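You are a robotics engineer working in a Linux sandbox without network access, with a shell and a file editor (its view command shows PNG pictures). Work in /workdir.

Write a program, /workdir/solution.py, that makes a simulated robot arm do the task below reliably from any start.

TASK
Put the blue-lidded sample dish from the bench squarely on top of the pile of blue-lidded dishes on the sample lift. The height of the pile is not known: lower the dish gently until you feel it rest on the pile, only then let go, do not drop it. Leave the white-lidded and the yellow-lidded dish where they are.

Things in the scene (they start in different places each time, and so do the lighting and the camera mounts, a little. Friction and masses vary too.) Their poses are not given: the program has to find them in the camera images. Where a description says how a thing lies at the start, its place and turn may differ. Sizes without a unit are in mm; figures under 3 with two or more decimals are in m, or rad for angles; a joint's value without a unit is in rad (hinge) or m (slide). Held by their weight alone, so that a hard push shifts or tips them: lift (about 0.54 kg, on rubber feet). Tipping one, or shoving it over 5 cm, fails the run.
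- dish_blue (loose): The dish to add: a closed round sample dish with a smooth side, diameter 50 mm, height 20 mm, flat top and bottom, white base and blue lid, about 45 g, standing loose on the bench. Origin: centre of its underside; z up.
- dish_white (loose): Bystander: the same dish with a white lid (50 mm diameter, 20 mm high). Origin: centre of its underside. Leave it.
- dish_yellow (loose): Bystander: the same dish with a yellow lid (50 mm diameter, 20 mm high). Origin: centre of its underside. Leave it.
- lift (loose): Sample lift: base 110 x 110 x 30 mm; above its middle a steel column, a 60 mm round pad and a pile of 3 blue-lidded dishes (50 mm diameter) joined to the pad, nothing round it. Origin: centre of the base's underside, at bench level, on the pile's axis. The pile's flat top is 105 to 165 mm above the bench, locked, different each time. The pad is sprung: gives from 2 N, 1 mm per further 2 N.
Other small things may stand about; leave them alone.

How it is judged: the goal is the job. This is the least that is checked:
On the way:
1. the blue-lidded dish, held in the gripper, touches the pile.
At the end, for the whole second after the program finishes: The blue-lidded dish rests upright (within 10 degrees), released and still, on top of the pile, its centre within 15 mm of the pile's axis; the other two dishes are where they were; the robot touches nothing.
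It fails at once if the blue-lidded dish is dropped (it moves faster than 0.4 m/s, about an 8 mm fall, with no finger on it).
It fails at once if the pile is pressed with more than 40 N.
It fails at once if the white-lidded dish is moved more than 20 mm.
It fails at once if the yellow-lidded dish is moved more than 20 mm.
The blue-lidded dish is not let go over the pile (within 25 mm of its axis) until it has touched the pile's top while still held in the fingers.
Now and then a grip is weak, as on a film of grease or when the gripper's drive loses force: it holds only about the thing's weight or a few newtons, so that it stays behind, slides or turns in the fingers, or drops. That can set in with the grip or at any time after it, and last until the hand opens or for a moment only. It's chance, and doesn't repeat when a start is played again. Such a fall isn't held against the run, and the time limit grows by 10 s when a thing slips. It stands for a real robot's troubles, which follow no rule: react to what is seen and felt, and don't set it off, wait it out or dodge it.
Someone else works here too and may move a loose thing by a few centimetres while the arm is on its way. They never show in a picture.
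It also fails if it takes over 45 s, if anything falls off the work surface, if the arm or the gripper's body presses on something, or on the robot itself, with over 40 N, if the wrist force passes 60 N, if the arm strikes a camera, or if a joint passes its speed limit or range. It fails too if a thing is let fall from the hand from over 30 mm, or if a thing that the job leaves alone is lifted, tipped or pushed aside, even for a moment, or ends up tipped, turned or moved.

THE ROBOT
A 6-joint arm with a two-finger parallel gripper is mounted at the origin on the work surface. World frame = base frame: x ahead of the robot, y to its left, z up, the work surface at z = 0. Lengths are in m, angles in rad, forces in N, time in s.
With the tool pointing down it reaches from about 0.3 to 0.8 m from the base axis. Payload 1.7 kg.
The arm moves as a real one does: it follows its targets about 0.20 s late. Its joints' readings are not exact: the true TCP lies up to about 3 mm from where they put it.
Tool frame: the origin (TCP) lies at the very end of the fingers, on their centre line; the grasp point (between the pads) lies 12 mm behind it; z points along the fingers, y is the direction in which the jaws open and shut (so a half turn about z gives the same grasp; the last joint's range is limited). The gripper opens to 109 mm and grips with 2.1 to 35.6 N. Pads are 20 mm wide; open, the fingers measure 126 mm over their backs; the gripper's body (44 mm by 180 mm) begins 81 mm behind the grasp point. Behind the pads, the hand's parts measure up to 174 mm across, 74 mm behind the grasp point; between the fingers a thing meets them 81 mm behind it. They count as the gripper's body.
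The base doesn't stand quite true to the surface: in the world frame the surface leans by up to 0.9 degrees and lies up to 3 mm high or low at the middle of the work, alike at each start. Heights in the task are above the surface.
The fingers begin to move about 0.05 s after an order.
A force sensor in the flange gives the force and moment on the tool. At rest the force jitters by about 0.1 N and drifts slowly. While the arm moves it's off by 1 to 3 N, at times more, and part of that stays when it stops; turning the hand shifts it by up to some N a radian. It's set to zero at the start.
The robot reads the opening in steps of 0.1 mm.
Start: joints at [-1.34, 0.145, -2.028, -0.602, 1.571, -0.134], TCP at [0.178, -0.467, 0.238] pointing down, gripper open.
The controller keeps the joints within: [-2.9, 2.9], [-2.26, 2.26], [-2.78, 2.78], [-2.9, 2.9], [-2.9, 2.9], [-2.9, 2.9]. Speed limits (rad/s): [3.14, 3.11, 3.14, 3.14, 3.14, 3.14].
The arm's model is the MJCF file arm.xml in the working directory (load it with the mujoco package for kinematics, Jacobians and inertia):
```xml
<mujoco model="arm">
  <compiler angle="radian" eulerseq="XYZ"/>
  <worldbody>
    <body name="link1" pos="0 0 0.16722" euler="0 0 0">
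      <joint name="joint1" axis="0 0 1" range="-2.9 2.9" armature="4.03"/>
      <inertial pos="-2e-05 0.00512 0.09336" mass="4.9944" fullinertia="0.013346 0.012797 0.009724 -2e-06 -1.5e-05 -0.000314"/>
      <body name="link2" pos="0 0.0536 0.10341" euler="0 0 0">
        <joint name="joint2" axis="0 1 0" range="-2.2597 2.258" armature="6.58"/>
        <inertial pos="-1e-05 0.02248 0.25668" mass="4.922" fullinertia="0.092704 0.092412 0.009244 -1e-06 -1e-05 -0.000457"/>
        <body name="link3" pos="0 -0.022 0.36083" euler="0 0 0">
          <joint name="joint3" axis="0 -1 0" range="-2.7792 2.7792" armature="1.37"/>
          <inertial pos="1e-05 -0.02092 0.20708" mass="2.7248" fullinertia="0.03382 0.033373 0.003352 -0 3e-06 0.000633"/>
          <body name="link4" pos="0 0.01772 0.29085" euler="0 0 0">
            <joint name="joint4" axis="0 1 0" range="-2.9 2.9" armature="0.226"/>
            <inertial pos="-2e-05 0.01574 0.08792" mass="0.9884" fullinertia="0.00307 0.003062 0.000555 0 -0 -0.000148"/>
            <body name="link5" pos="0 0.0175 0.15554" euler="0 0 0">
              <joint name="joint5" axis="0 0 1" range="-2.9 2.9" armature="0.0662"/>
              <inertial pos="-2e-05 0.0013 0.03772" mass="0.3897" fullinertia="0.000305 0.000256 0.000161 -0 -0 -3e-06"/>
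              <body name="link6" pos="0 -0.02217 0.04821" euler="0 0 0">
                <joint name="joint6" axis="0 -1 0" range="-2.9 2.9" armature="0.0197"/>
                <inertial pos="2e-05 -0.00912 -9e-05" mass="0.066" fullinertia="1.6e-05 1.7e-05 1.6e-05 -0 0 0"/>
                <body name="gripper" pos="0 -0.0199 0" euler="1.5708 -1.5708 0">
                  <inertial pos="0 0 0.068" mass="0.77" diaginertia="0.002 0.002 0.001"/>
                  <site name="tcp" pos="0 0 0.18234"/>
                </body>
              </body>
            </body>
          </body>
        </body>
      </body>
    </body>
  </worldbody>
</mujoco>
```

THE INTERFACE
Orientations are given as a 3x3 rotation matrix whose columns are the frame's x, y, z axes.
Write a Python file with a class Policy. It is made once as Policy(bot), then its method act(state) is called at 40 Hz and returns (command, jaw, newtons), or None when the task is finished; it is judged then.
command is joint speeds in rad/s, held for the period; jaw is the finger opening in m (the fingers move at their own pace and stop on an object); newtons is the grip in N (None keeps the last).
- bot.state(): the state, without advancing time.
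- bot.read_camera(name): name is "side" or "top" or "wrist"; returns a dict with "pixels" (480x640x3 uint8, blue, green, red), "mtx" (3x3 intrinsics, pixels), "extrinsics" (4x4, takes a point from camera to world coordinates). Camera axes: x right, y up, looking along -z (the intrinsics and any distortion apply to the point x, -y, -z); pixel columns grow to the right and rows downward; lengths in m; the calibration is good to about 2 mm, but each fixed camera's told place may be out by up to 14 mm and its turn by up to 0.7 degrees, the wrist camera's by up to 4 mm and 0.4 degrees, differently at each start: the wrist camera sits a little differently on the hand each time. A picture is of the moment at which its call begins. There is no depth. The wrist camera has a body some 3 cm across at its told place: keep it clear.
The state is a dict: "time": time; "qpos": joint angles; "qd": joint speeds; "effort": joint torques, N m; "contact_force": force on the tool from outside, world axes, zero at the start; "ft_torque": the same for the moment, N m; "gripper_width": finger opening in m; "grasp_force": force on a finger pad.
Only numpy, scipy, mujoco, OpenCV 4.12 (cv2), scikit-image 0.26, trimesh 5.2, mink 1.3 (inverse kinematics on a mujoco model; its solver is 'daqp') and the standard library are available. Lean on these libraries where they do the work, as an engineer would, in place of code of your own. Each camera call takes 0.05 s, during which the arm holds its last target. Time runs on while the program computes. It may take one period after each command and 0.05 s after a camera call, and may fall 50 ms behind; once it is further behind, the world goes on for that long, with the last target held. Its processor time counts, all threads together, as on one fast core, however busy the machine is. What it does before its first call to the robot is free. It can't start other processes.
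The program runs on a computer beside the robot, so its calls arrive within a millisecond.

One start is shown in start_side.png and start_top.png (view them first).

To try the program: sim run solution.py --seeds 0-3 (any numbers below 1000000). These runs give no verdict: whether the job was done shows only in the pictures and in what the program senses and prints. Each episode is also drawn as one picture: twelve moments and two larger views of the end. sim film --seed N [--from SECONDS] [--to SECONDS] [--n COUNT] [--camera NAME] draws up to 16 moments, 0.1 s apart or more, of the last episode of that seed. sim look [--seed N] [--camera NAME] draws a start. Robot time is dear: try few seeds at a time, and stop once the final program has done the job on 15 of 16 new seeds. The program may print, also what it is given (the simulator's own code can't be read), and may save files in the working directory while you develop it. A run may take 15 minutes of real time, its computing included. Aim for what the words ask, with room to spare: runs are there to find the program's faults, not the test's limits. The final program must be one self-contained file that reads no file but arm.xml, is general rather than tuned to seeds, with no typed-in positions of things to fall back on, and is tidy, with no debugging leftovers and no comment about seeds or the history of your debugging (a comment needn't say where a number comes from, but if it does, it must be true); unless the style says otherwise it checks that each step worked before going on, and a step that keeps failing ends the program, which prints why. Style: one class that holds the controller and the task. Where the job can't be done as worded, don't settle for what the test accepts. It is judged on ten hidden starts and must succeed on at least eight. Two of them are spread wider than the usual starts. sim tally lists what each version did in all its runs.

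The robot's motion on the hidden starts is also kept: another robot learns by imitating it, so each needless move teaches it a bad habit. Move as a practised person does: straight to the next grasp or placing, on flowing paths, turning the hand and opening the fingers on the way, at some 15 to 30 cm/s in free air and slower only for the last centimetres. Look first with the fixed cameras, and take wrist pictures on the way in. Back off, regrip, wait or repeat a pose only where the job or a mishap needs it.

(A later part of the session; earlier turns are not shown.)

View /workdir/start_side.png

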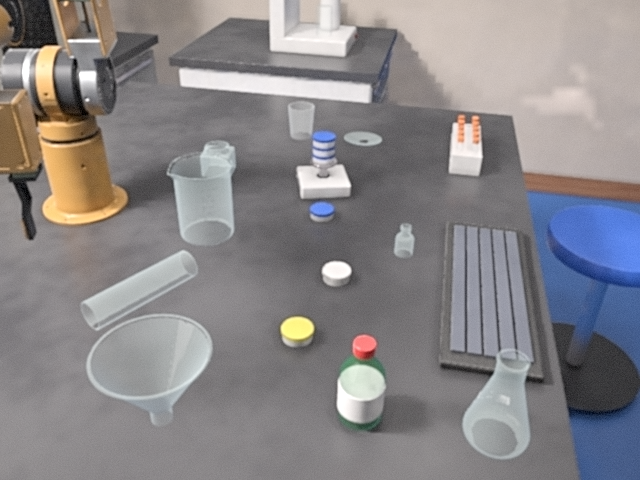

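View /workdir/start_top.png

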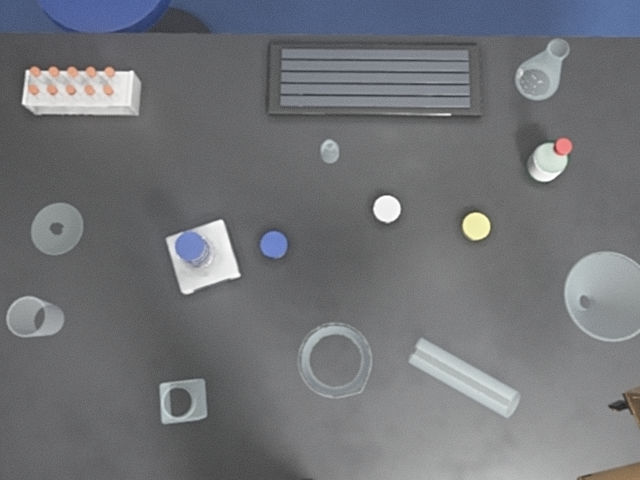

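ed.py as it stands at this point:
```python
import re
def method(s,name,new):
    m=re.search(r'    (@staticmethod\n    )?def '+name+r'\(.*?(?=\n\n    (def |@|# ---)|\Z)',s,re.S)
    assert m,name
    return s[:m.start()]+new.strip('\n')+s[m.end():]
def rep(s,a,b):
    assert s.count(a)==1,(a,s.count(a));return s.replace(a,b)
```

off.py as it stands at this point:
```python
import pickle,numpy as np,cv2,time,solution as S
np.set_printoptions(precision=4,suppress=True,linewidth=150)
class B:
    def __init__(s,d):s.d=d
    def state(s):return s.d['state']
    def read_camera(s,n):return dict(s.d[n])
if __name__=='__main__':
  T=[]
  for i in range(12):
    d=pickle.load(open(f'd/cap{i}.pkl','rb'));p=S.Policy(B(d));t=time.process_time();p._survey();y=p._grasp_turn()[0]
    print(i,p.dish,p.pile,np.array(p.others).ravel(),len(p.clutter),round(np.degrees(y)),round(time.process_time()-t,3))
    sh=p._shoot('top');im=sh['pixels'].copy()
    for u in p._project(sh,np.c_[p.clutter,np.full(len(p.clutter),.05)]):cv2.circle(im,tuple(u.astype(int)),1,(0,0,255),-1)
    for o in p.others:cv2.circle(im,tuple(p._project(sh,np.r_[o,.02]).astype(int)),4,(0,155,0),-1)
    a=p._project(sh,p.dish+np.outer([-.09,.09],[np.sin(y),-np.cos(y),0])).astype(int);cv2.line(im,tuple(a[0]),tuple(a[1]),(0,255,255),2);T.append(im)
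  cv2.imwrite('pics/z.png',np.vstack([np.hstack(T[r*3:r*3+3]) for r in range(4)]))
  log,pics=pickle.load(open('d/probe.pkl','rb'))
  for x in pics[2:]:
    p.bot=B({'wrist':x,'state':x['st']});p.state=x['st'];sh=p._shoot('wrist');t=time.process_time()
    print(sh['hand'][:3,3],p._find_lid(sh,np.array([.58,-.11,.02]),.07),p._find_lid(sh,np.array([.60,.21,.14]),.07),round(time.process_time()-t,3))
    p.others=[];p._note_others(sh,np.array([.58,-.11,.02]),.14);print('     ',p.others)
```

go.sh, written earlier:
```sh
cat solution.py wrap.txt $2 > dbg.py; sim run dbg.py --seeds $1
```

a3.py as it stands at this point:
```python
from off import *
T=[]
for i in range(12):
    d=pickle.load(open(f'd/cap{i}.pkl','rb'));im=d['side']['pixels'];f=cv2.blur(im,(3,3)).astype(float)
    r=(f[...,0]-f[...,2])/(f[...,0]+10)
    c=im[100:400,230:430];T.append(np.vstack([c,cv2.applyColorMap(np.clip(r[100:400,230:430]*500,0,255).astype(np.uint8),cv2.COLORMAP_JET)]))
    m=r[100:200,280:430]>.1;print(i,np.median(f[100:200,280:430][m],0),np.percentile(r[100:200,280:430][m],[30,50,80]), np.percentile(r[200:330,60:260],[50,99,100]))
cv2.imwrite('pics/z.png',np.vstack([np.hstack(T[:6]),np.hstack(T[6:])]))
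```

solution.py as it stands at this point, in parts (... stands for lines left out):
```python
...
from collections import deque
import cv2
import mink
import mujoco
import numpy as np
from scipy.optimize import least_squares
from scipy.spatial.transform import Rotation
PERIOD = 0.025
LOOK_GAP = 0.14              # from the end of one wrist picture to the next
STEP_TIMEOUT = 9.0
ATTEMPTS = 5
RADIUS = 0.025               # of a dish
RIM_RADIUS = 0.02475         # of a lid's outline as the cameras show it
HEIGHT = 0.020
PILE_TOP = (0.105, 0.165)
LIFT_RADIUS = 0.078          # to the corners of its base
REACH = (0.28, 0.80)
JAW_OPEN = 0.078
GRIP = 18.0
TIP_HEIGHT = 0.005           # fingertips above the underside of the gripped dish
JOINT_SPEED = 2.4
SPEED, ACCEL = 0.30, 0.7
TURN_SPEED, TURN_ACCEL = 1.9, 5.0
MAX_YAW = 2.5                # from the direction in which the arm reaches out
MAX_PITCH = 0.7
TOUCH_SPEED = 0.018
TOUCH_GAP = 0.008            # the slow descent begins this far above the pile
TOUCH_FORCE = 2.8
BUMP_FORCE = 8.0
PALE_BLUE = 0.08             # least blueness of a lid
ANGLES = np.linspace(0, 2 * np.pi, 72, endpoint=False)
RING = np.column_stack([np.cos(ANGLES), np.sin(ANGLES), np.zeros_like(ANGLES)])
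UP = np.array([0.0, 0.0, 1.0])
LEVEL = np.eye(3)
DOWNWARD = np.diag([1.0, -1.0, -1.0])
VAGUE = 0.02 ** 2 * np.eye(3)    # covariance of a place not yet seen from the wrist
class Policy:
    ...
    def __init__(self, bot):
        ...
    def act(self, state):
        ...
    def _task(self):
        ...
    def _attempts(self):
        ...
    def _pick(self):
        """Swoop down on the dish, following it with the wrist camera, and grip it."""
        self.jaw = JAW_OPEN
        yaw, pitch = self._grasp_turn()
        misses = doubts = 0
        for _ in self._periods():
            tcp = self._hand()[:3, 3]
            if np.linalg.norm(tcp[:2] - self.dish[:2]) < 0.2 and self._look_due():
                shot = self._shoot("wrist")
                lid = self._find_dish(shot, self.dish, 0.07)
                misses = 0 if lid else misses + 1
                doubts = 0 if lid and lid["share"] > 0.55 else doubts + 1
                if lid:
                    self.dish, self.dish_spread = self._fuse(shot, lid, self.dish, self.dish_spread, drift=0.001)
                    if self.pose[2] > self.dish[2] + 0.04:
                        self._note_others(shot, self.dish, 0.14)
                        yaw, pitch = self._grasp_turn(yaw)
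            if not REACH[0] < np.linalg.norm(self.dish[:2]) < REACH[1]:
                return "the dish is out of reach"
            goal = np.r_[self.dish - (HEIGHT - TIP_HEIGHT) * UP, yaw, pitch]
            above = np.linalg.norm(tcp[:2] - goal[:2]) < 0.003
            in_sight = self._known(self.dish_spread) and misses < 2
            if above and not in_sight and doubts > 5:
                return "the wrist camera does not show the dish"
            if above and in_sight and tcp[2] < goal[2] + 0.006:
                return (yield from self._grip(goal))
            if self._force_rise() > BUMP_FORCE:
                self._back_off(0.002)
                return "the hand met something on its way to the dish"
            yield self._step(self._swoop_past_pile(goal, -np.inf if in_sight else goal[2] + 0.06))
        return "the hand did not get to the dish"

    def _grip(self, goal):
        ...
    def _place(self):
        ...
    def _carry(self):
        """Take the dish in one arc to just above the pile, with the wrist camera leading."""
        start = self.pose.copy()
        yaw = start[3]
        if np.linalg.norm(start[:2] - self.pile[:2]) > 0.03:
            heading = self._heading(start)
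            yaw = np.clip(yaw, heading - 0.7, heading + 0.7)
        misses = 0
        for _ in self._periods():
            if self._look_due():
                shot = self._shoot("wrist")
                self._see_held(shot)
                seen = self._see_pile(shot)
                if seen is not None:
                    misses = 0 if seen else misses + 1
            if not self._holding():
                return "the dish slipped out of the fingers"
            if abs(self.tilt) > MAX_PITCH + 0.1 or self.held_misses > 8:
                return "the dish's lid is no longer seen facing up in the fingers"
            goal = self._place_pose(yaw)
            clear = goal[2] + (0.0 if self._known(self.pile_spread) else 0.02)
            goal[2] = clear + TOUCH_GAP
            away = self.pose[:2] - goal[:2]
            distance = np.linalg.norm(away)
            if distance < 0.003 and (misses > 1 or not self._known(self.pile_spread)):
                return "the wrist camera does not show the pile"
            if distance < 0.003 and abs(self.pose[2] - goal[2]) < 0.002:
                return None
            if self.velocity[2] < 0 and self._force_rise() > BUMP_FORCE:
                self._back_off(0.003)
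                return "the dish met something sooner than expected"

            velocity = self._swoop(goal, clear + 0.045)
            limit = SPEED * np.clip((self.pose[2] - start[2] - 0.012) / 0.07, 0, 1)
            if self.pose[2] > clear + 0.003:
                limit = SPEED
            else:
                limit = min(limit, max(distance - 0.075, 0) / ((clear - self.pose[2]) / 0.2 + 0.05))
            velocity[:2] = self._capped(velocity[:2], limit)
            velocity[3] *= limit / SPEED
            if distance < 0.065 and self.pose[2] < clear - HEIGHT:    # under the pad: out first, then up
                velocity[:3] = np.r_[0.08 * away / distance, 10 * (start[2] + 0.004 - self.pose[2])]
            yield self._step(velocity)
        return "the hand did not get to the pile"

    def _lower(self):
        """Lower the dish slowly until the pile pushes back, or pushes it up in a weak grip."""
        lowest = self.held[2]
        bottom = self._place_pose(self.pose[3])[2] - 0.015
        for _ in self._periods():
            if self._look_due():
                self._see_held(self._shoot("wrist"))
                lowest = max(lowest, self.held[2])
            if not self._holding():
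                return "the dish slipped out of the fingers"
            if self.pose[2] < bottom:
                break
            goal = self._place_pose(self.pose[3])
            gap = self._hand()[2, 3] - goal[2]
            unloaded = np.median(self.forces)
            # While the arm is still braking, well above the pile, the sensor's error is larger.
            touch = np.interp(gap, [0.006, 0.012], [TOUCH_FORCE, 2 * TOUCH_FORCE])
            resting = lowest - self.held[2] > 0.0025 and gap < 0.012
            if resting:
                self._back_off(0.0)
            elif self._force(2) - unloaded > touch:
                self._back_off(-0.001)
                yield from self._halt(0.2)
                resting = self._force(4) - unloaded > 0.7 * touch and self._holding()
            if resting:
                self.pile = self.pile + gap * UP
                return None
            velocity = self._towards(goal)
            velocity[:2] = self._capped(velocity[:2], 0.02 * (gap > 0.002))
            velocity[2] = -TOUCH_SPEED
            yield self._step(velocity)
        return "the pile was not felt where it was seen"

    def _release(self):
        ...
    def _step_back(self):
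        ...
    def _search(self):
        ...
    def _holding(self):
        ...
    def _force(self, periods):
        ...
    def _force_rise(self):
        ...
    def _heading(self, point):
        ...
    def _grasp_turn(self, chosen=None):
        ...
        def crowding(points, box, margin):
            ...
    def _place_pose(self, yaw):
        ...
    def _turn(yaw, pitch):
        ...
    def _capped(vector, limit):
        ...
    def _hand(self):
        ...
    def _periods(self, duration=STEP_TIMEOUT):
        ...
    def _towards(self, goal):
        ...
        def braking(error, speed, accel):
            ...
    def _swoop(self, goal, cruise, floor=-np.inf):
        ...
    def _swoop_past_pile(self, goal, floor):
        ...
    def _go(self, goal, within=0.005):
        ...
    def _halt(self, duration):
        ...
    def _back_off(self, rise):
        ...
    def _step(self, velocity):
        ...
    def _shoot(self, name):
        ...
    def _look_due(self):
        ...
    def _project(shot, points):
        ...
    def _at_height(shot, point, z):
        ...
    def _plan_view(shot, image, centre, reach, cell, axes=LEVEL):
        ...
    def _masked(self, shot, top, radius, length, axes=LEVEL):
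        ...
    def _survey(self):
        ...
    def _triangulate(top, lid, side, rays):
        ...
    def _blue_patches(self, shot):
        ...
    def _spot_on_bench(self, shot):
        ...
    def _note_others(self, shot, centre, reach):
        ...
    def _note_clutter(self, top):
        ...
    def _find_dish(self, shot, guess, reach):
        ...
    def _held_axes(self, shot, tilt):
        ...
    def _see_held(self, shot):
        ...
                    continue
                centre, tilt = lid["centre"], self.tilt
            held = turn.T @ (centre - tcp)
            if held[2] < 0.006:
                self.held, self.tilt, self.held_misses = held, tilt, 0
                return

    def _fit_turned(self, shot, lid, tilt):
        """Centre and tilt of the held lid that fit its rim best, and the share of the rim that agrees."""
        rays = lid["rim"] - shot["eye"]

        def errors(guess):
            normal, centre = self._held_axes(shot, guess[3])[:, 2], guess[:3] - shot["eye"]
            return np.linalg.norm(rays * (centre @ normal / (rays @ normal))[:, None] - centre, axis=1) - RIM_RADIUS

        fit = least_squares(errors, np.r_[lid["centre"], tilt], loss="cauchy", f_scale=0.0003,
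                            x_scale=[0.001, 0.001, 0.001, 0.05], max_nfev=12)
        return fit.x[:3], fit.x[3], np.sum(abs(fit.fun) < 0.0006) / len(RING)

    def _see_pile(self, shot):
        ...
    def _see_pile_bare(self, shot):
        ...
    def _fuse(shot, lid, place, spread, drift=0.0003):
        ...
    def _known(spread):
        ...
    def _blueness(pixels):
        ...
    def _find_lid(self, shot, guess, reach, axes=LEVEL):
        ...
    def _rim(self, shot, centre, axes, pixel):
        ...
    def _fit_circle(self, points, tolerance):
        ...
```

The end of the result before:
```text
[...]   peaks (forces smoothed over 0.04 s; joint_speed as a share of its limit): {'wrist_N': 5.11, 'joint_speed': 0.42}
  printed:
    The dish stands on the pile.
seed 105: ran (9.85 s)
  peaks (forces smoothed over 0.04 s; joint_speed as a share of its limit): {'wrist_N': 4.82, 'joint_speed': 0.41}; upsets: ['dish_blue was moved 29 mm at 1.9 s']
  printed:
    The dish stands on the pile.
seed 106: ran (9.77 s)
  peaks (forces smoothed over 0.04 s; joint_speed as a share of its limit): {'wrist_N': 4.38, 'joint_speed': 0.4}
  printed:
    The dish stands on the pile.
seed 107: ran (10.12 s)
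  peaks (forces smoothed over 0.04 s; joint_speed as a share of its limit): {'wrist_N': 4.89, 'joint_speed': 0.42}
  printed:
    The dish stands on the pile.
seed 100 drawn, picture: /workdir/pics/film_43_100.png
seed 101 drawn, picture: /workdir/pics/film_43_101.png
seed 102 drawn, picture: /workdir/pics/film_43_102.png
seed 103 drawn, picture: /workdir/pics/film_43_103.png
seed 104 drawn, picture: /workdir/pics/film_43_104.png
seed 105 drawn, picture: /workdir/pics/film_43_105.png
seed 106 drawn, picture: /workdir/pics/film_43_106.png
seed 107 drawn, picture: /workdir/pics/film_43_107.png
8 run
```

```bash
cd /workdir; sim run solution.py --seeds 108-115 | grep -v drawn; python - <<'E'
import cv2,glob,numpy as np
T=[]
for k in range(100,116):
    im=cv2.imread(sorted(glob.glob(f'pics/film_*_{k}.png'))[-1]);a=im[450:675,900:1200]
    side=cv2.resize(a[20:130,110:210],(300,330),interpolation=cv2.INTER_CUBIC);w=im[740:1070,190:490]
    T.append(cv2.putText(np.hstack([side,w]),str(k),(5,25),0,.8,(0,255,255),2))
cv2.imwrite('pics/z.png',np.vstack([np.hstack(T[i:i+4]) for i in range(0,16,4)]))
E
sim tally | tail -4
```

View /workdir/pics/z.png

```text
seed 108: ran (11.12 s)
  peaks (forces smoothed over 0.04 s; joint_speed as a share of its limit): {'wrist_N': 4.28, 'joint_speed': 0.45}; upsets: ['dish_blue was moved 27 mm at 1.5 s']
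  printed:
    The dish stands on the pile.
seed 109: ran (10.55 s)
  peaks (forces smoothed over 0.04 s; joint_speed as a share of its limit): {'wrist_N': 5.84, 'joint_speed': 0.43}
  printed:
    The dish stands on the pile.
seed 110: ran (10.32 s)
  peaks (forces smoothed over 0.04 s; joint_speed as a share of its limit): {'wrist_N': 3.83, 'joint_speed': 0.4}
  printed:
    The dish stands on the pile.
seed 111: ran (9.9 s)
  peaks (forces smoothed over 0.04 s; joint_speed as a share of its limit): {'wrist_N': 4.42, 'joint_speed': 0.42}
  printed:
    The dish stands on the pile.
seed 112: ran (10.57 s)
  peaks (forces smoothed over 0.04 s; joint_speed as a share of its limit): {'wrist_N': 4.61, 'joint_speed': 0.46}
  printed:
    The dish stands on the pile.
seed 113: ran (9.3 s)
  peaks (forces smoothed over 0.04 s; joint_speed as a share of its limit): {'wrist_N': 6.05, 'joint_speed': 0.4}
  printed:
    The dish stands on the pile.
seed 114: ran (13.17 s)
  peaks (forces smoothed over 0.04 s; joint_speed as a share of its limit): {'wrist_N': 3.56, 'joint_speed': 0.4}
  printed:
    Trying again: the dish does not stand squarely on the pile
    The dish stands on the pile.
seed 115: ran (9.9 s)
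  peaks (forces smoothed over 0.04 s; joint_speed as a share of its limit): {'wrist_N': 5.22, 'joint_speed': 0.42}
  printed:
    The dish stands on the pile.
8 run
version 12, dbg.py: 1 runs, on seeds 19; peak wrist force 12 N, highest fall 58 mm, largest shift of a thing to be left alone 0 mm
version 13, dbg.py: 1 runs, on seeds 19; peak wrist force 4 N, highest fall 0 mm, largest shift of a thing to be left alone 0 mm
version 14, dbg.py: 1 runs, on seeds 5; peak wrist force 4 N, highest fall 3 mm, largest shift of a thing to be left alone 0 mm
version 15, solution.py as it stands: 16 runs, on seeds 100-115; peak wrist force 6 N, highest fall 2 mm, largest shift of a thing to be left alone 0 mm
```

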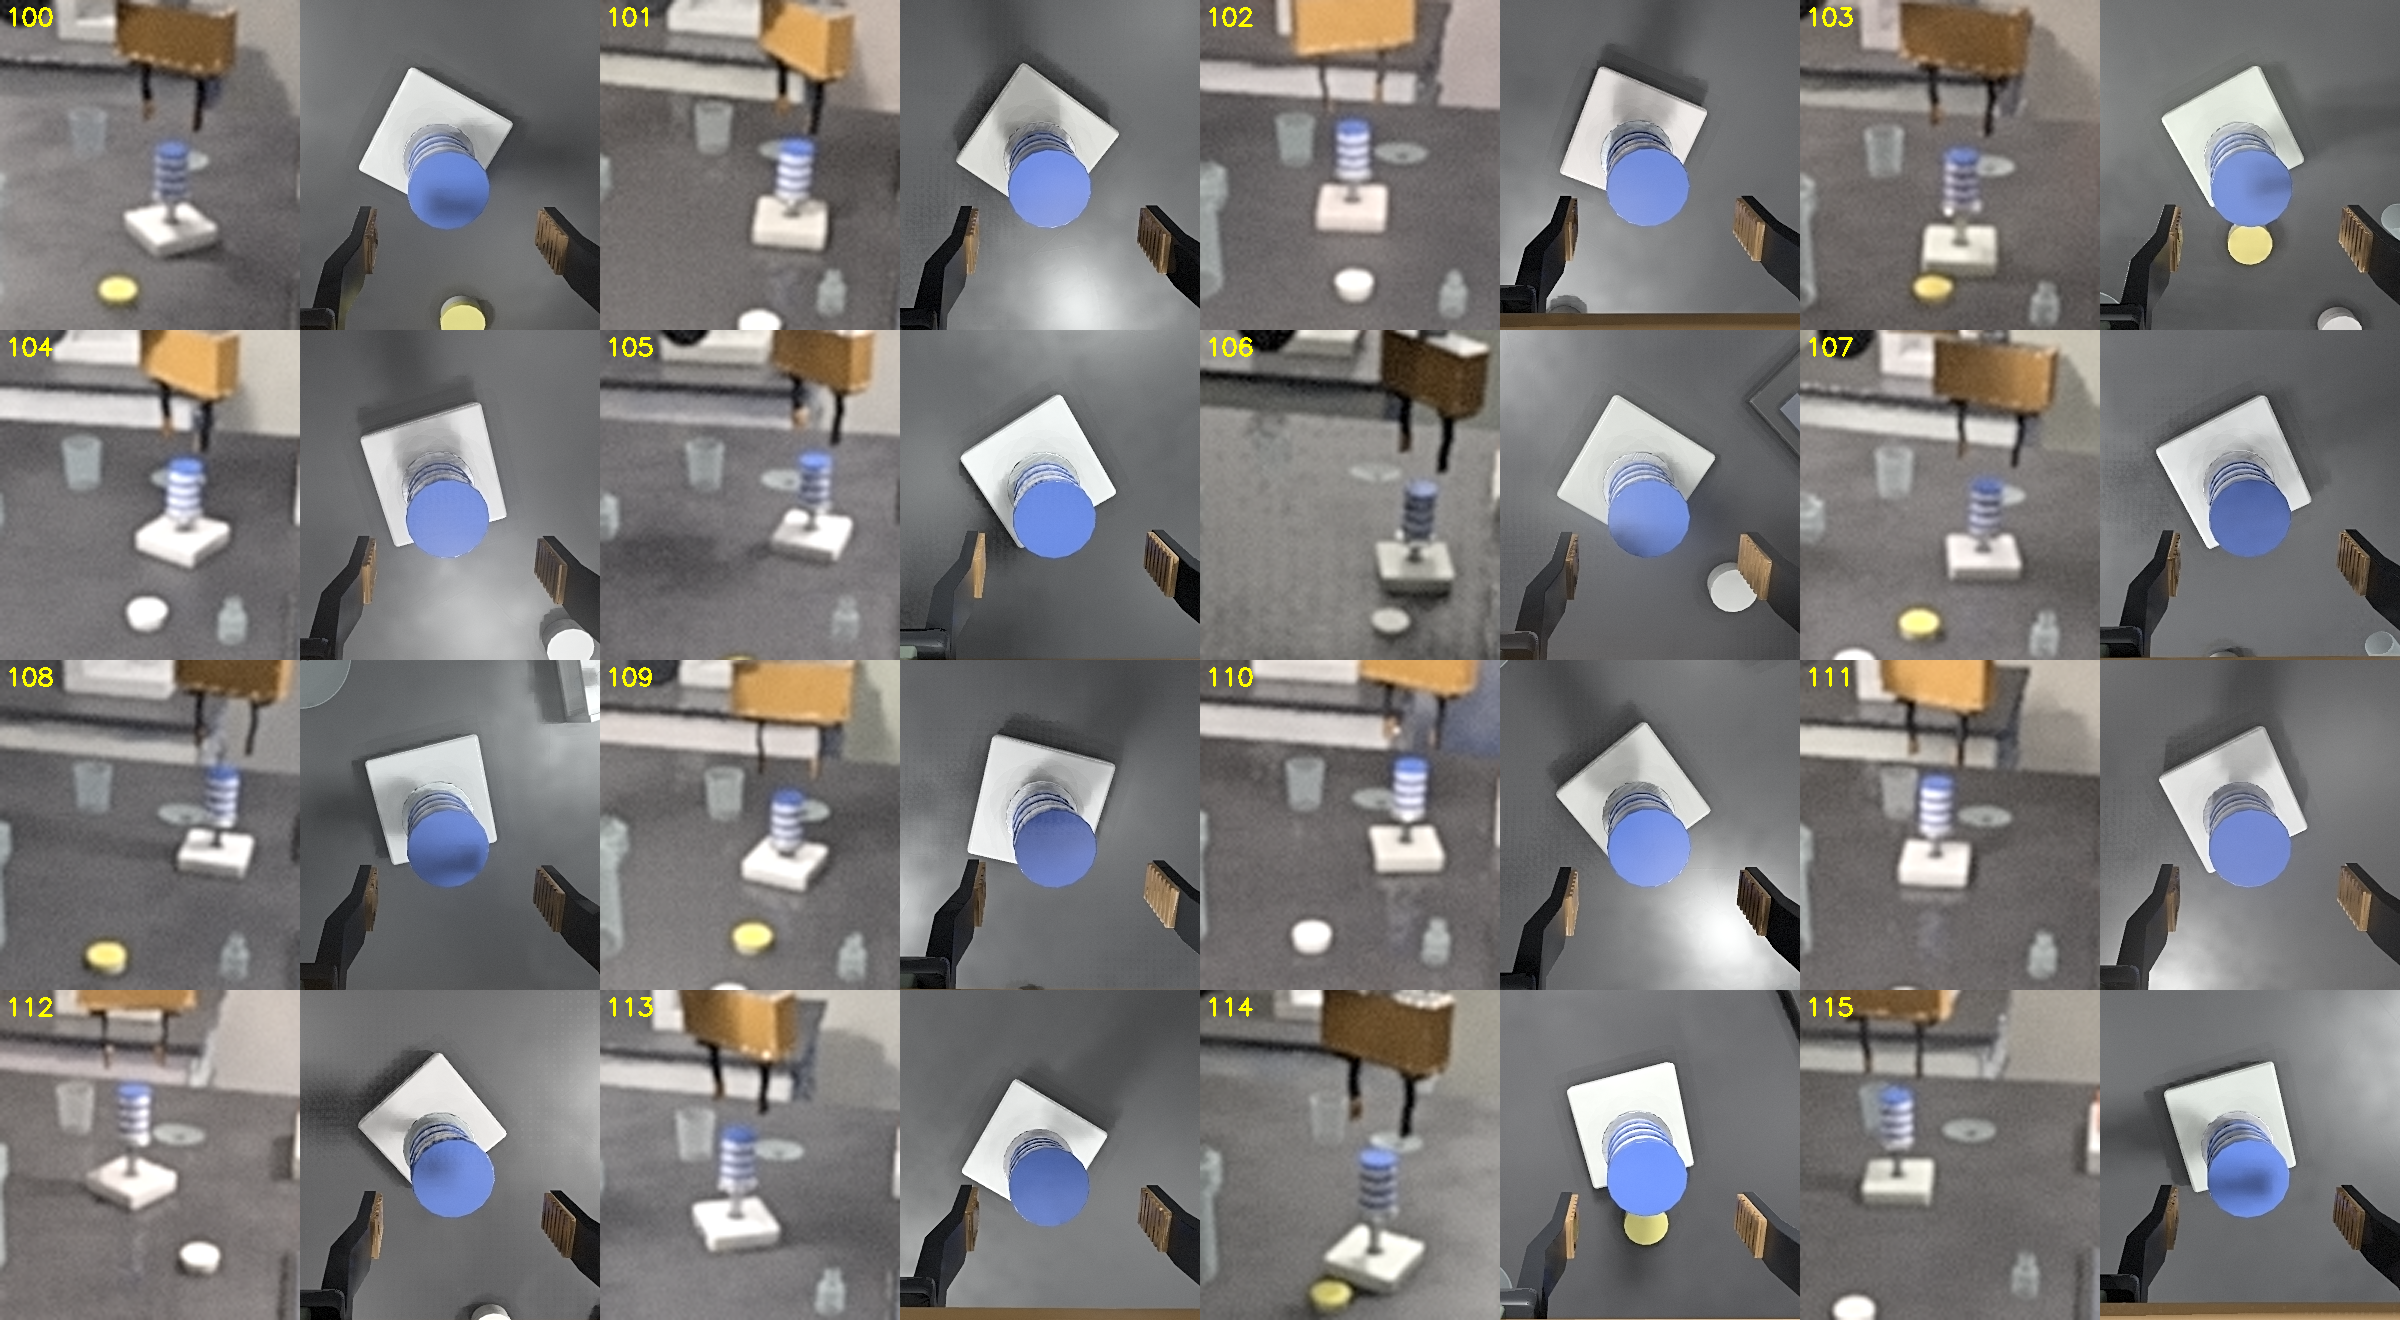

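```bash
cd /workdir; sim film --seed 114 --from 6.2 --to 9.2 --n 16 --camera wrist; cp pics/$(ls -t pics | head -1) pics/z2.png; sh go.sh 114 | cut -c1-190
```

View /workdir/pics/z2.png

```text
picture: /workdir/pics/part_1_114.png
seed 114: ran (8.77 s)
  peaks (forces smoothed over 0.04 s; joint_speed as a share of its limit): {'wrist_N': 3.56, 'joint_speed': 0.4}
  printed:
    tag 1706
    0.00 _pick tcp [ 178.3 -466.6  237.7] yaw -69 dish [ 487.2 -240.1   20. ] pile [556.   19.7 165. ] held None tilt 0.0 w 108.7 g 0.0 fz 0.0
    3.02 _grip tcp [ 495.9 -224.1   12.1] yaw 60 dish [ 495.6 -224.5   22.5] pile [556.   19.7 165. ] held None tilt 0.0 w 78.0 g 0.0 fz -0.1
    3.38 _carry tcp [ 496.7 -224.6    9.1] yaw 60 dish [ 495.6 -224.5   22.5] pile [556.   19.7 165. ] held [ -0.9  -0.5 -12.7] tilt 0.0 w 49.5 g 18.0 fz 2.3
    5.92 _lower tcp [566.   32.1 180.8] yaw 60 dish [ 495.6 -224.5   22.5] pile [564.9  34.1 157.1] held [ -0.4  -0.6 -13.3] tilt 0.0 w 49.5 g 18.0 fz 0.2
    6.38 _release tcp [566.5  34.9 170.8] yaw 60 dish [ 495.6 -224.5   22.5] pile [564.9  34.1 167.2] held [  1.8  -1.3 -16.3] tilt 0.0 w 49.5 g 18.0 fz -0.6
    6.60 _go tcp [566.3  34.9 169.6] yaw 60 dish [ 495.6 -224.5   22.5] pile [564.9  34.1 167.2] held [  1.8  -1.3 -16.3] tilt 0.0 w 62.8 g 0.0 fz 0.3
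    The dish stands on the pile.
    7.33  tcp [566.1  34.9 222.9] yaw 60 dish [ 495.6 -224.5   22.5] pile [564.9  34.1 167.2] held [  1.8  -1.3 -16.3] tilt 0.0 w 78.0 g 0.0 fz -0.4
    END off [ 0.7  1.6 12. ] weak at [] cpu 0.050
seed 114 drawn, picture: /workdir/pics/film_52_114.png
1 run
```

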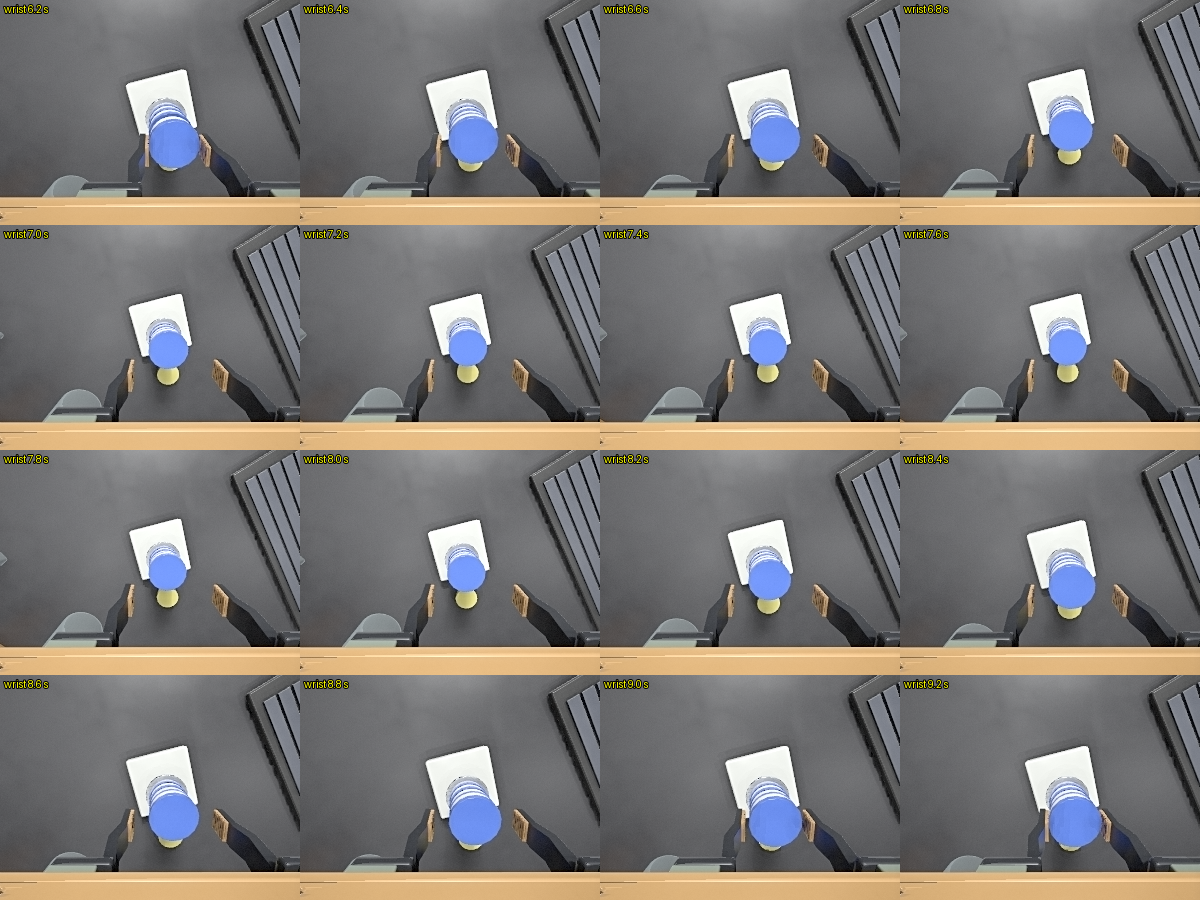

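```bash
cd /workdir; cat > e9.py <<'E'
from ed import *
s=open('solution.py').read()
s=rep(s,'''        lowest = self.held[2]
        bottom = self._place_pose(self.pose[3])[2] - 0.015
''','''        expected = self._place_pose(self.pose[3])[2]
        depths, slid = [], 0.0
''')
s=rep(s,'''                self._see_held(self._shoot("wrist"))
                lowest = max(lowest, self.held[2])
''','''                shot = self._shoot("wrist")
                self._see_held(shot)
                depths.append(self._held_depths(shot))
                slid = np.min(np.max(depths, axis=0) - depths[-1])
''')
s=rep(s,"if self.pose[2] < bottom:","if self.pose[2] < expected - 0.015:")
s=rep(s,'''            gap = self._hand()[2, 3] - goal[2]
''','''            gap = self._hand()[2, 3] - expected
''')
s=rep(s,"resting = lowest - self.held[2] > 0.0025 and gap < 0.012","resting = slid > 0.002 and gap < 0.001")
s=rep(s,"self.pile = self.pile + gap * UP","self.pile = self.pile + (self._hand()[2, 3] - goal[2]) * UP")
s=rep(s,'''    def _fit_turned(''','''    def _held_depths(self, shot):
        """How far down in the fingers the lid sits, judged by its size and by the bearing of its far edge.
        The lid's side can pass for its near edge, which upsets the first measure but not the second."""
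        eye = shot["hand"][:3, :3].T @ (shot["eye"] - shot["hand"][:3, 3])
        sight = self.held - [RIM_RADIUS, 0, 0] - eye
        return self.held[2], eye[2] - (RIM_RADIUS + eye[0]) * sight[2] / sight[0]

    def _fit_turned(''')
open('solution.py','w').write(s)
E
python e9.py; cat > slide.py <<'E'
from off import *
import glob
for fn in sorted(glob.glob('d/r*.pkl')):
    L,I=pickle.load(open(fn,'rb'));p=S.Policy(B({'state':L[0]['st']}));D=[];out=[]
    for a,l in zip(L,L[1:]):
        if l['n']>a['n'] and a['held'] is not None and ('carry' in a['ph'] or 'lower' in a['ph']):
            x=I[l['n']-1][2];x['visible']=np.ones((480,640),np.uint8)
            if x['pixels'].ndim<3:x['pixels']=cv2.imdecode(x['pixels'],1)
            if I[l['n']-1][0]!='wrist':continue
            p.held=a['held'];p.tilt=a['tilt'];p._see_held(x)
            if 'lower' in a['ph']:D.append(p._held_depths(x));out.append('%.1f/%.1f'%tuple(1e3*(np.max(D,0)-D[-1])))
            else:D=[]
    print(fn,*out)
E
python slide.py
```

```text
d/r1028.pkl 0.0/0.0 0.1/0.0 0.1/0.0 0.0/0.0 0.2/0.0
d/r1427.pkl 0.0/0.0 0.0/0.0
d/r1706.pkl 0.0/0.0 0.0/0.2 2.9/0.0
d/r19389.pkl 0.0/0.0 0.0/0.0 0.2/0.0 0.1/0.0 0.5/0.1
d/r19809.pkl 0.0/0.0 0.0/0.0 0.0/0.0 0.0/0.0 0.2/0.0 0.2/0.1
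d/r27736.pkl 0.0/0.0 0.1/0.1 0.3/0.0 1.0/0.0
d/r30289.pkl
d/r33912.pkl 0.0/0.0 0.0/0.0 0.0/0.0 0.0/0.1 0.9/0.1
d/r35623.pkl 0.0/0.0 0.0/0.0 0.1/0.0 0.4/0.0 0.9/0.1
d/r37406.pkl 0.0/0.0 0.0/0.0 0.0/0.0 0.4/0.0 0.3/0.1
d/r43450.pkl
d/r44636.pkl 0.0/0.0 0.4/0.0 0.8/0.0 0.7/0.0 0.2/0.1
d/r52094.pkl 0.0/0.0 0.0/0.0 0.4/0.2 0.0/0.0 0.2/0.1 0.0/0.0
d/r55998.pkl 0.0/0.0 0.0/0.0 0.1/0.0 0.2/0.0 0.3/0.1
d/r60063.pkl 0.0/0.0 0.3/0.0 0.1/0.0 0.1/0.0 0.6/0.1
d/r65618.pkl 0.0/0.0 0.0/0.0 0.3/0.0 0.3/0.0 0.0/0.0
d/r75860.pkl 0.0/0.0 0.3/0.0 0.0/0.0 0.2/0.1
d/r77136.pkl 0.0/0.0 0.0/0.0 0.2/0.1 0.1/0.1 0.0/0.0
d/r7768.pkl 0.0/0.0 0.0/0.0 0.0/0.0 0.1/0.0 0.4/0.1
d/r87029.pkl 0.0/0.0 0.1/0.0 0.0/0.0 0.0/0.0 0.8/0.5 3.1/3.0
```

```bash
cd /workdir; sh go.sh 114 | cut -c1-180 | tail -9; sim run solution.py --seeds 200-207 | grep -v drawn; sim tally | tail -2
```

```text
    5.92 _lower tcp [566.   32.1 180.8] yaw 60 dish [ 495.6 -224.5   22.5] pile [564.9  34.1 157.1] held [ -0.4  -0.6 -13.3] tilt 0.0 w 49.5 g 18.0 fz 0.2
    6.88 _halt tcp [566.5  34.6 165.2] yaw 60 dish [ 495.6 -224.5   22.5] pile [564.9  34.1 157.1] held [ -0.6  -0.6 -13. ] tilt 0.0 w 49.5 g 18.0 fz 3.3
    7.08 _release tcp [566.7  34.2 164.4] yaw 60 dish [ 495.6 -224.5   22.5] pile [564.9  34.1 157.3] held [ -0.6  -0.6 -13. ] tilt 0.0 w 49.5 g 18.0 fz 4.5
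    7.25 _go tcp [566.6  33.7 164.3] yaw 60 dish [ 495.6 -224.5   22.5] pile [564.9  34.1 157.3] held [ -0.6  -0.6 -13. ] tilt 0.0 w 62.8 g 0.0 fz 0.8
    The dish stands on the pile.
    7.97  tcp [565.6  33.7 216. ] yaw 60 dish [ 495.6 -224.5   22.5] pile [564.9  34.1 157.3] held [ -0.6  -0.6 -13. ] tilt 0.0 w 78.0 g 0.0 fz -1.3
    END off [ 0.7  0.1 21.4] weak at [] cpu 0.043
seed 114 drawn, picture: /workdir/pics/film_53_114.png
1 run
seed 200: ran (9.42 s)
  peaks (forces smoothed over 0.04 s; joint_speed as a share of its limit): {'wrist_N': 3.77, 'joint_speed': 0.4}
  printed:
    The dish stands on the pile.
seed 201: ran (10.25 s)
  peaks (forces smoothed over 0.04 s; joint_speed as a share of its limit): {'wrist_N': 4.43, 'joint_speed': 0.41}
  printed:
    The dish stands on the pile.
seed 202: ran (9.9 s)
  peaks (forces smoothed over 0.04 s; joint_speed as a share of its limit): {'wrist_N': 5.05, 'joint_speed': 0.41}
  printed:
    The dish stands on the pile.
seed 203: ran (9.87 s)
  peaks (forces smoothed over 0.04 s; joint_speed as a share of its limit): {'wrist_N': 5.43, 'joint_speed': 0.41}; upsets: ['dish_blue was moved 23 mm at 2.1 s']
  printed:
    The dish stands on the pile.
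seed 204: ran (10.27 s)
  peaks (forces smoothed over 0.04 s; joint_speed as a share of its limit): {'wrist_N': 5.39, 'joint_speed': 0.41}
  printed:
    The dish stands on the pile.
seed 205: ran (9.8 s)
  peaks (forces smoothed over 0.04 s; joint_speed as a share of its limit): {'wrist_N': 4.35, 'joint_speed': 0.4}; upsets: ['dish_blue was moved 21 mm at 1.5 s']
  printed:
    The dish stands on the pile.
seed 206: ran (10.27 s)
  peaks (forces smoothed over 0.04 s; joint_speed as a share of its limit): {'wrist_N': 6.07, 'joint_speed': 0.42}; upsets: ['dish_blue was moved 22 mm at 1.7 s']
  printed:
    The dish stands on the pile.
seed 207: ran (10.42 s)
  peaks (forces smoothed over 0.04 s; joint_speed as a share of its limit): {'wrist_N': 4.35, 'joint_speed': 0.43}; upsets: ['dish_blue was moved 16 mm at 1.4 s']
  printed:
    The dish stands on the pile.
8 run
version 17, dbg.py: 1 runs, on seeds 114; peak wrist force 5 N, highest fall 0 mm, largest shift of a thing to be left alone 0 mm
version 18, solution.py as it stands: 8 runs, on seeds 200-207; peak wrist force 6 N, highest fall 0 mm, largest shift of a thing to be left alone 0 mm
```

```bash
cd /workdir; sim run solution.py --seeds 208-215 | grep -v drawn; python - <<'E'
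import cv2,glob,numpy as np
T=[]
for k in range(200,216):
    im=cv2.imread(sorted(glob.glob(f'pics/film_*_{k}.png'))[-1]);a=im[450:675,900:1200]
    side=cv2.resize(a[20:130,110:210],(300,330),interpolation=cv2.INTER_CUBIC);w=im[740:1070,190:490]
    T.append(cv2.putText(np.hstack([side,w]),str(k),(5,25),0,.8,(0,255,255),2))
cv2.imwrite('pics/z.png',np.vstack([np.hstack(T[i:i+4]) for i in range(0,16,4)]))
E
sim tally | cut -c1-170; grep -n "seed\|debug\|open(" solution.py; wc -l solution.py
```

View /workdir/pics/z.png

```text
seed 208: ran (9.87 s)
  peaks (forces smoothed over 0.04 s; joint_speed as a share of its limit): {'wrist_N': 4.19, 'joint_speed': 0.4}
  printed:
    The dish stands on the pile.
seed 209: ran (12.5 s)
  peaks (forces smoothed over 0.04 s; joint_speed as a share of its limit): {'wrist_N': 5.04, 'joint_speed': 0.42}
  printed:
    Trying again: the dish slipped out of the fingers
    The dish stands on the pile.
seed 210: ran (9.97 s)
  peaks (forces smoothed over 0.04 s; joint_speed as a share of its limit): {'wrist_N': 3.6, 'joint_speed': 0.41}; upsets: ['dish_blue was moved 23 mm at 2.3 s']
  printed:
    The dish stands on the pile.
seed 211: ran (10.42 s)
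  peaks (forces smoothed over 0.04 s; joint_speed as a share of its limit): {'wrist_N': 4.63, 'joint_speed': 0.4}; upsets: ['dish_blue was moved 22 mm at 1.5 s']
  printed:
    The dish stands on the pile.
seed 212: ran (9.47 s)
  peaks (forces smoothed over 0.04 s; joint_speed as a share of its limit): {'wrist_N': 4.7, 'joint_speed': 0.4}
  printed:
    The dish stands on the pile.
seed 213: ran (10.0 s)
  peaks (forces smoothed over 0.04 s; joint_speed as a share of its limit): {'wrist_N': 4.54, 'joint_speed': 0.41}
  printed:
    The dish stands on the pile.
seed 214: ran (10.52 s)
  peaks (forces smoothed over 0.04 s; joint_speed as a share of its limit): {'wrist_N': 4.1, 'joint_speed': 0.44}; upsets: ['dish_blue was moved 24 mm at 1.6 s']
  printed:
    The dish stands on the pile.
seed 215: ran (9.52 s)
  peaks (forces smoothed over 0.04 s; joint_speed as a share of its limit): {'wrist_N': 5.76, 'joint_speed': 0.4}; upsets: ['dish_blue was moved 25 mm at 1.8 s']
  printed:
    The dish stands on the pile.
8 run
versions 1-6: 27 runs
version 7, dbg.py: 1 runs, on seeds 14; peak wrist force 5 N, highest fall 4 mm, largest shift of a thing to be left alone 0 mm
version 8, dbg.py: 1 runs, on seeds 15; peak wrist force 7 N, highest fall 0 mm, largest shift of a thing to be left alone 0 mm
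version 9, dbg.py: 1 runs, on seeds 16; peak wrist force 4 N, highest fall 0 mm, largest shift of a thing to be left alone 0 mm
version 10, dbg.py: 1 runs, on seeds 17; peak wrist force 5 N, highest fall 13 mm, largest shift of a thing to be left alone 0 mm
version 11, dbg.py: 1 runs, on seeds 18; peak wrist force 2 N, highest fall 26 mm, largest shift of a thing to be left alone 0 mm
version 12, dbg.py: 1 runs, on seeds 19; peak wrist force 12 N, highest fall 58 mm, largest shift of a thing to be left alone 0 mm
version 13, dbg.py: 1 runs, on seeds 19; peak wrist force 4 N, highest fall 0 mm, largest shift of a thing to be left alone 0 mm
version 14, dbg.py: 1 runs, on seeds 5; peak wrist force 4 N, highest fall 3 mm, largest shift of a thing to be left alone 0 mm
version 15, solution.py: 16 runs, on seeds 100-115; peak wrist force 6 N, highest fall 2 mm, largest shift of a thing to be left alone 0 mm
version 16, dbg.py: 1 runs, on seeds 114; peak wrist force 4 N, highest fall 1 mm, largest shift of a thing to be left alone 0 mm
version 17, dbg.py: 1 runs, on seeds 114; peak wrist force 5 N, highest fall 0 mm, largest shift of a thing to be left alone 0 mm
version 18, solution.py as it stands: 16 runs, on seeds 200-215; peak wrist force 6 N, highest fall 0 mm, largest shift of a thing to be left alone 0 mm
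728 solution.py
```

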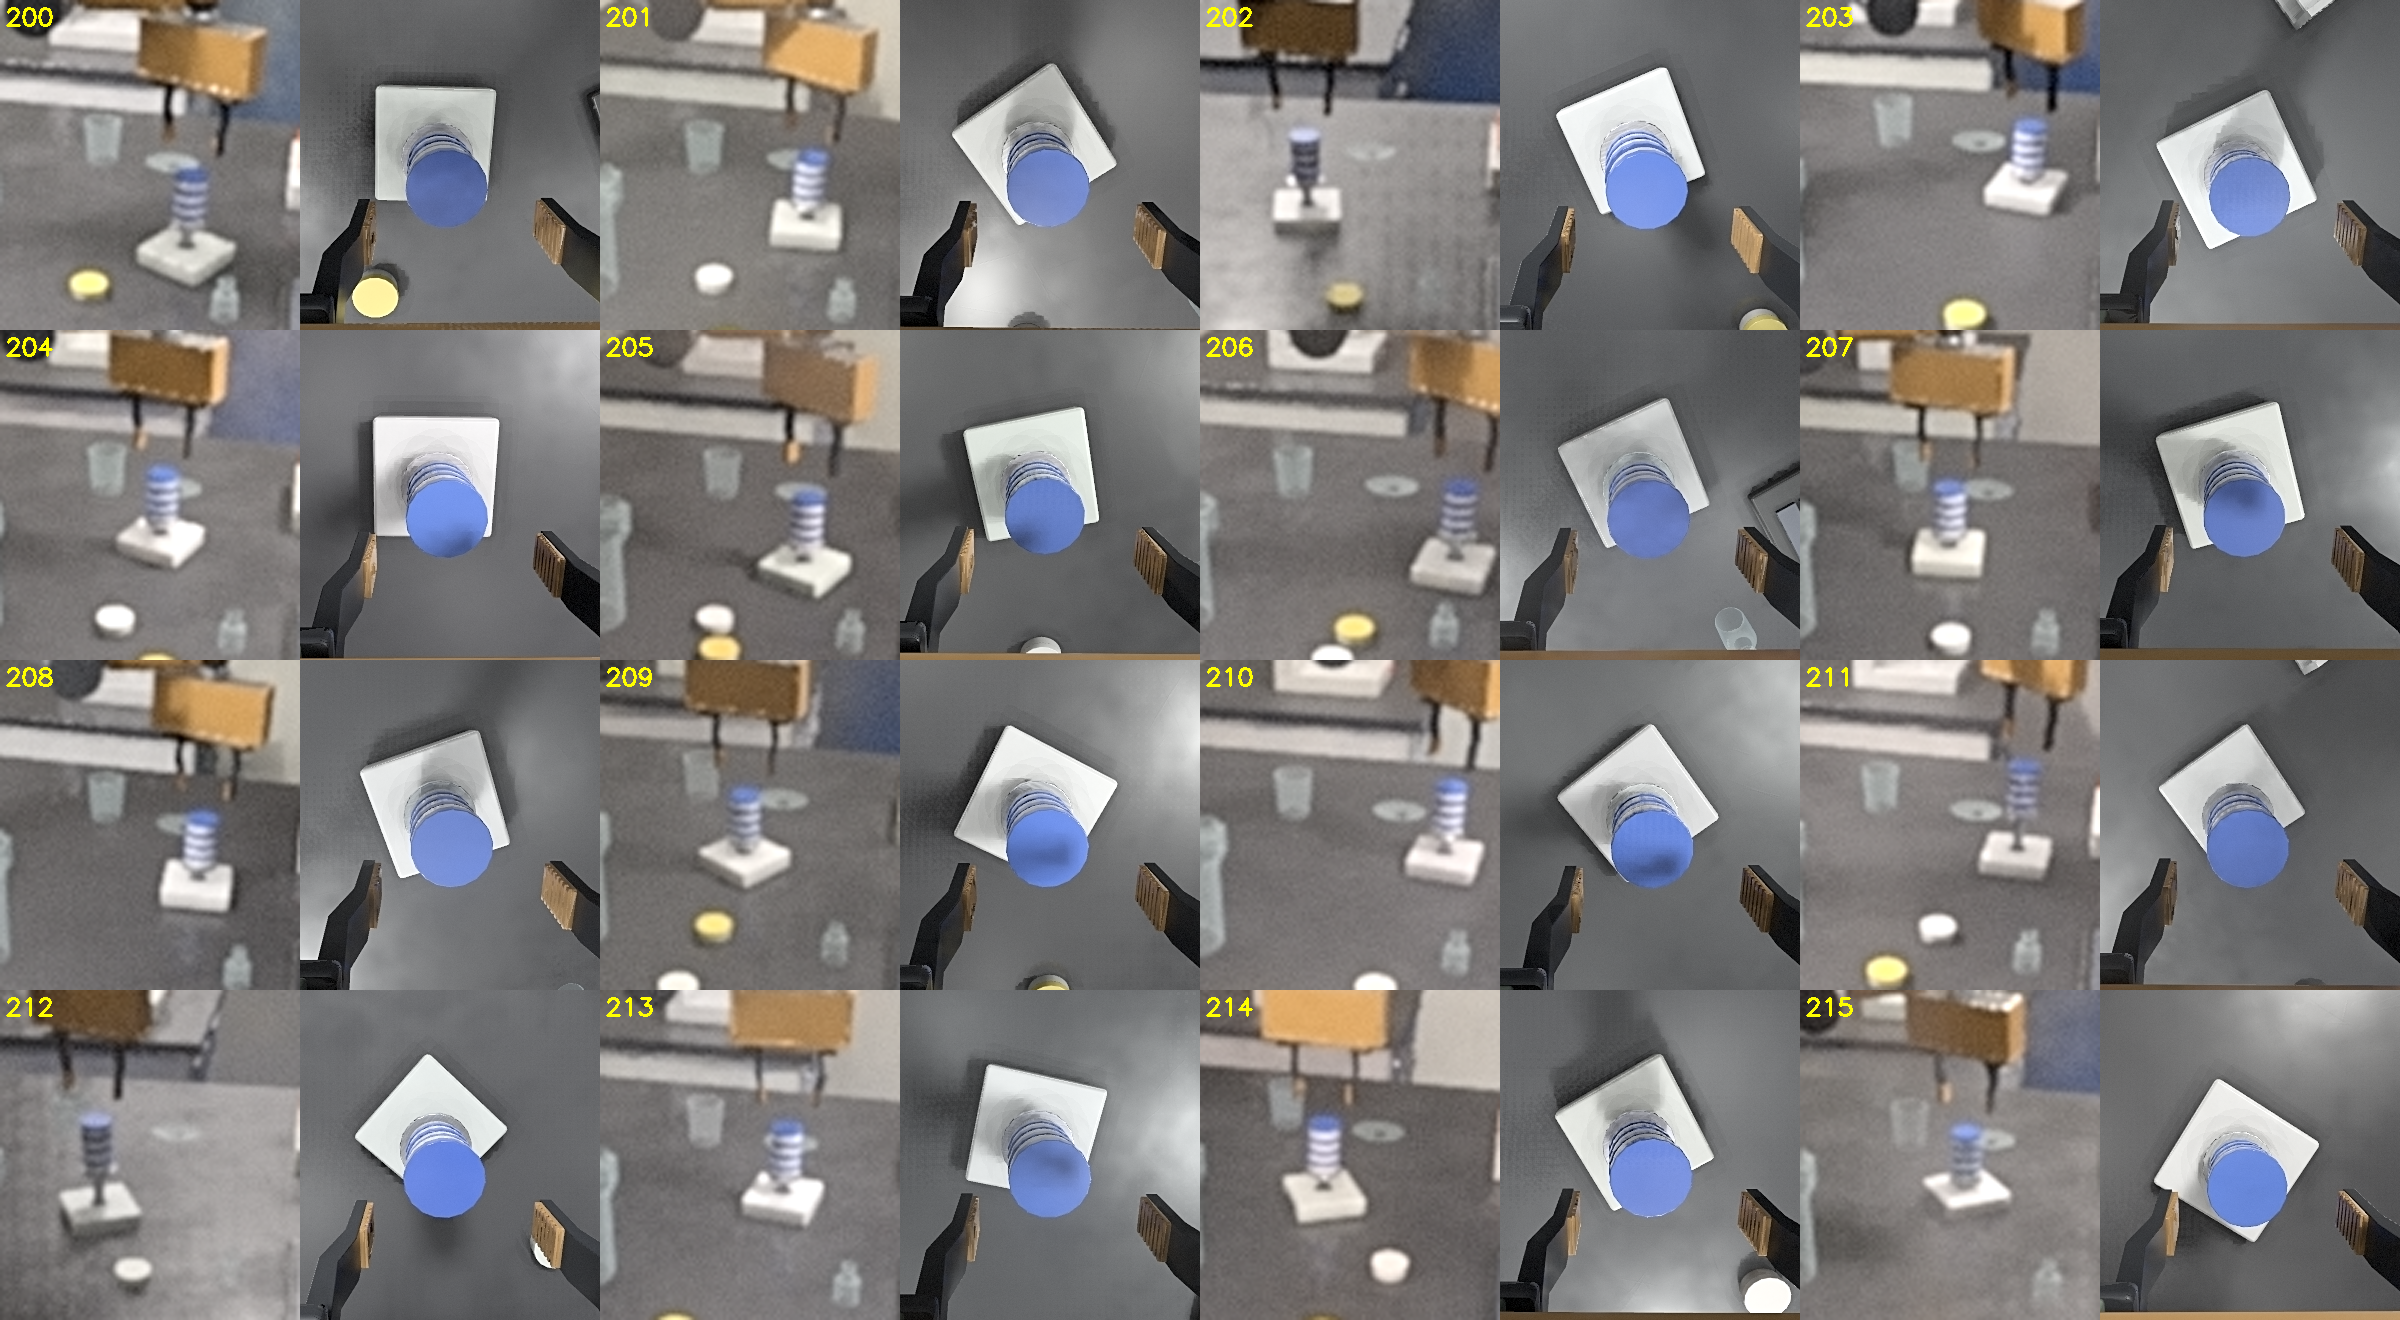

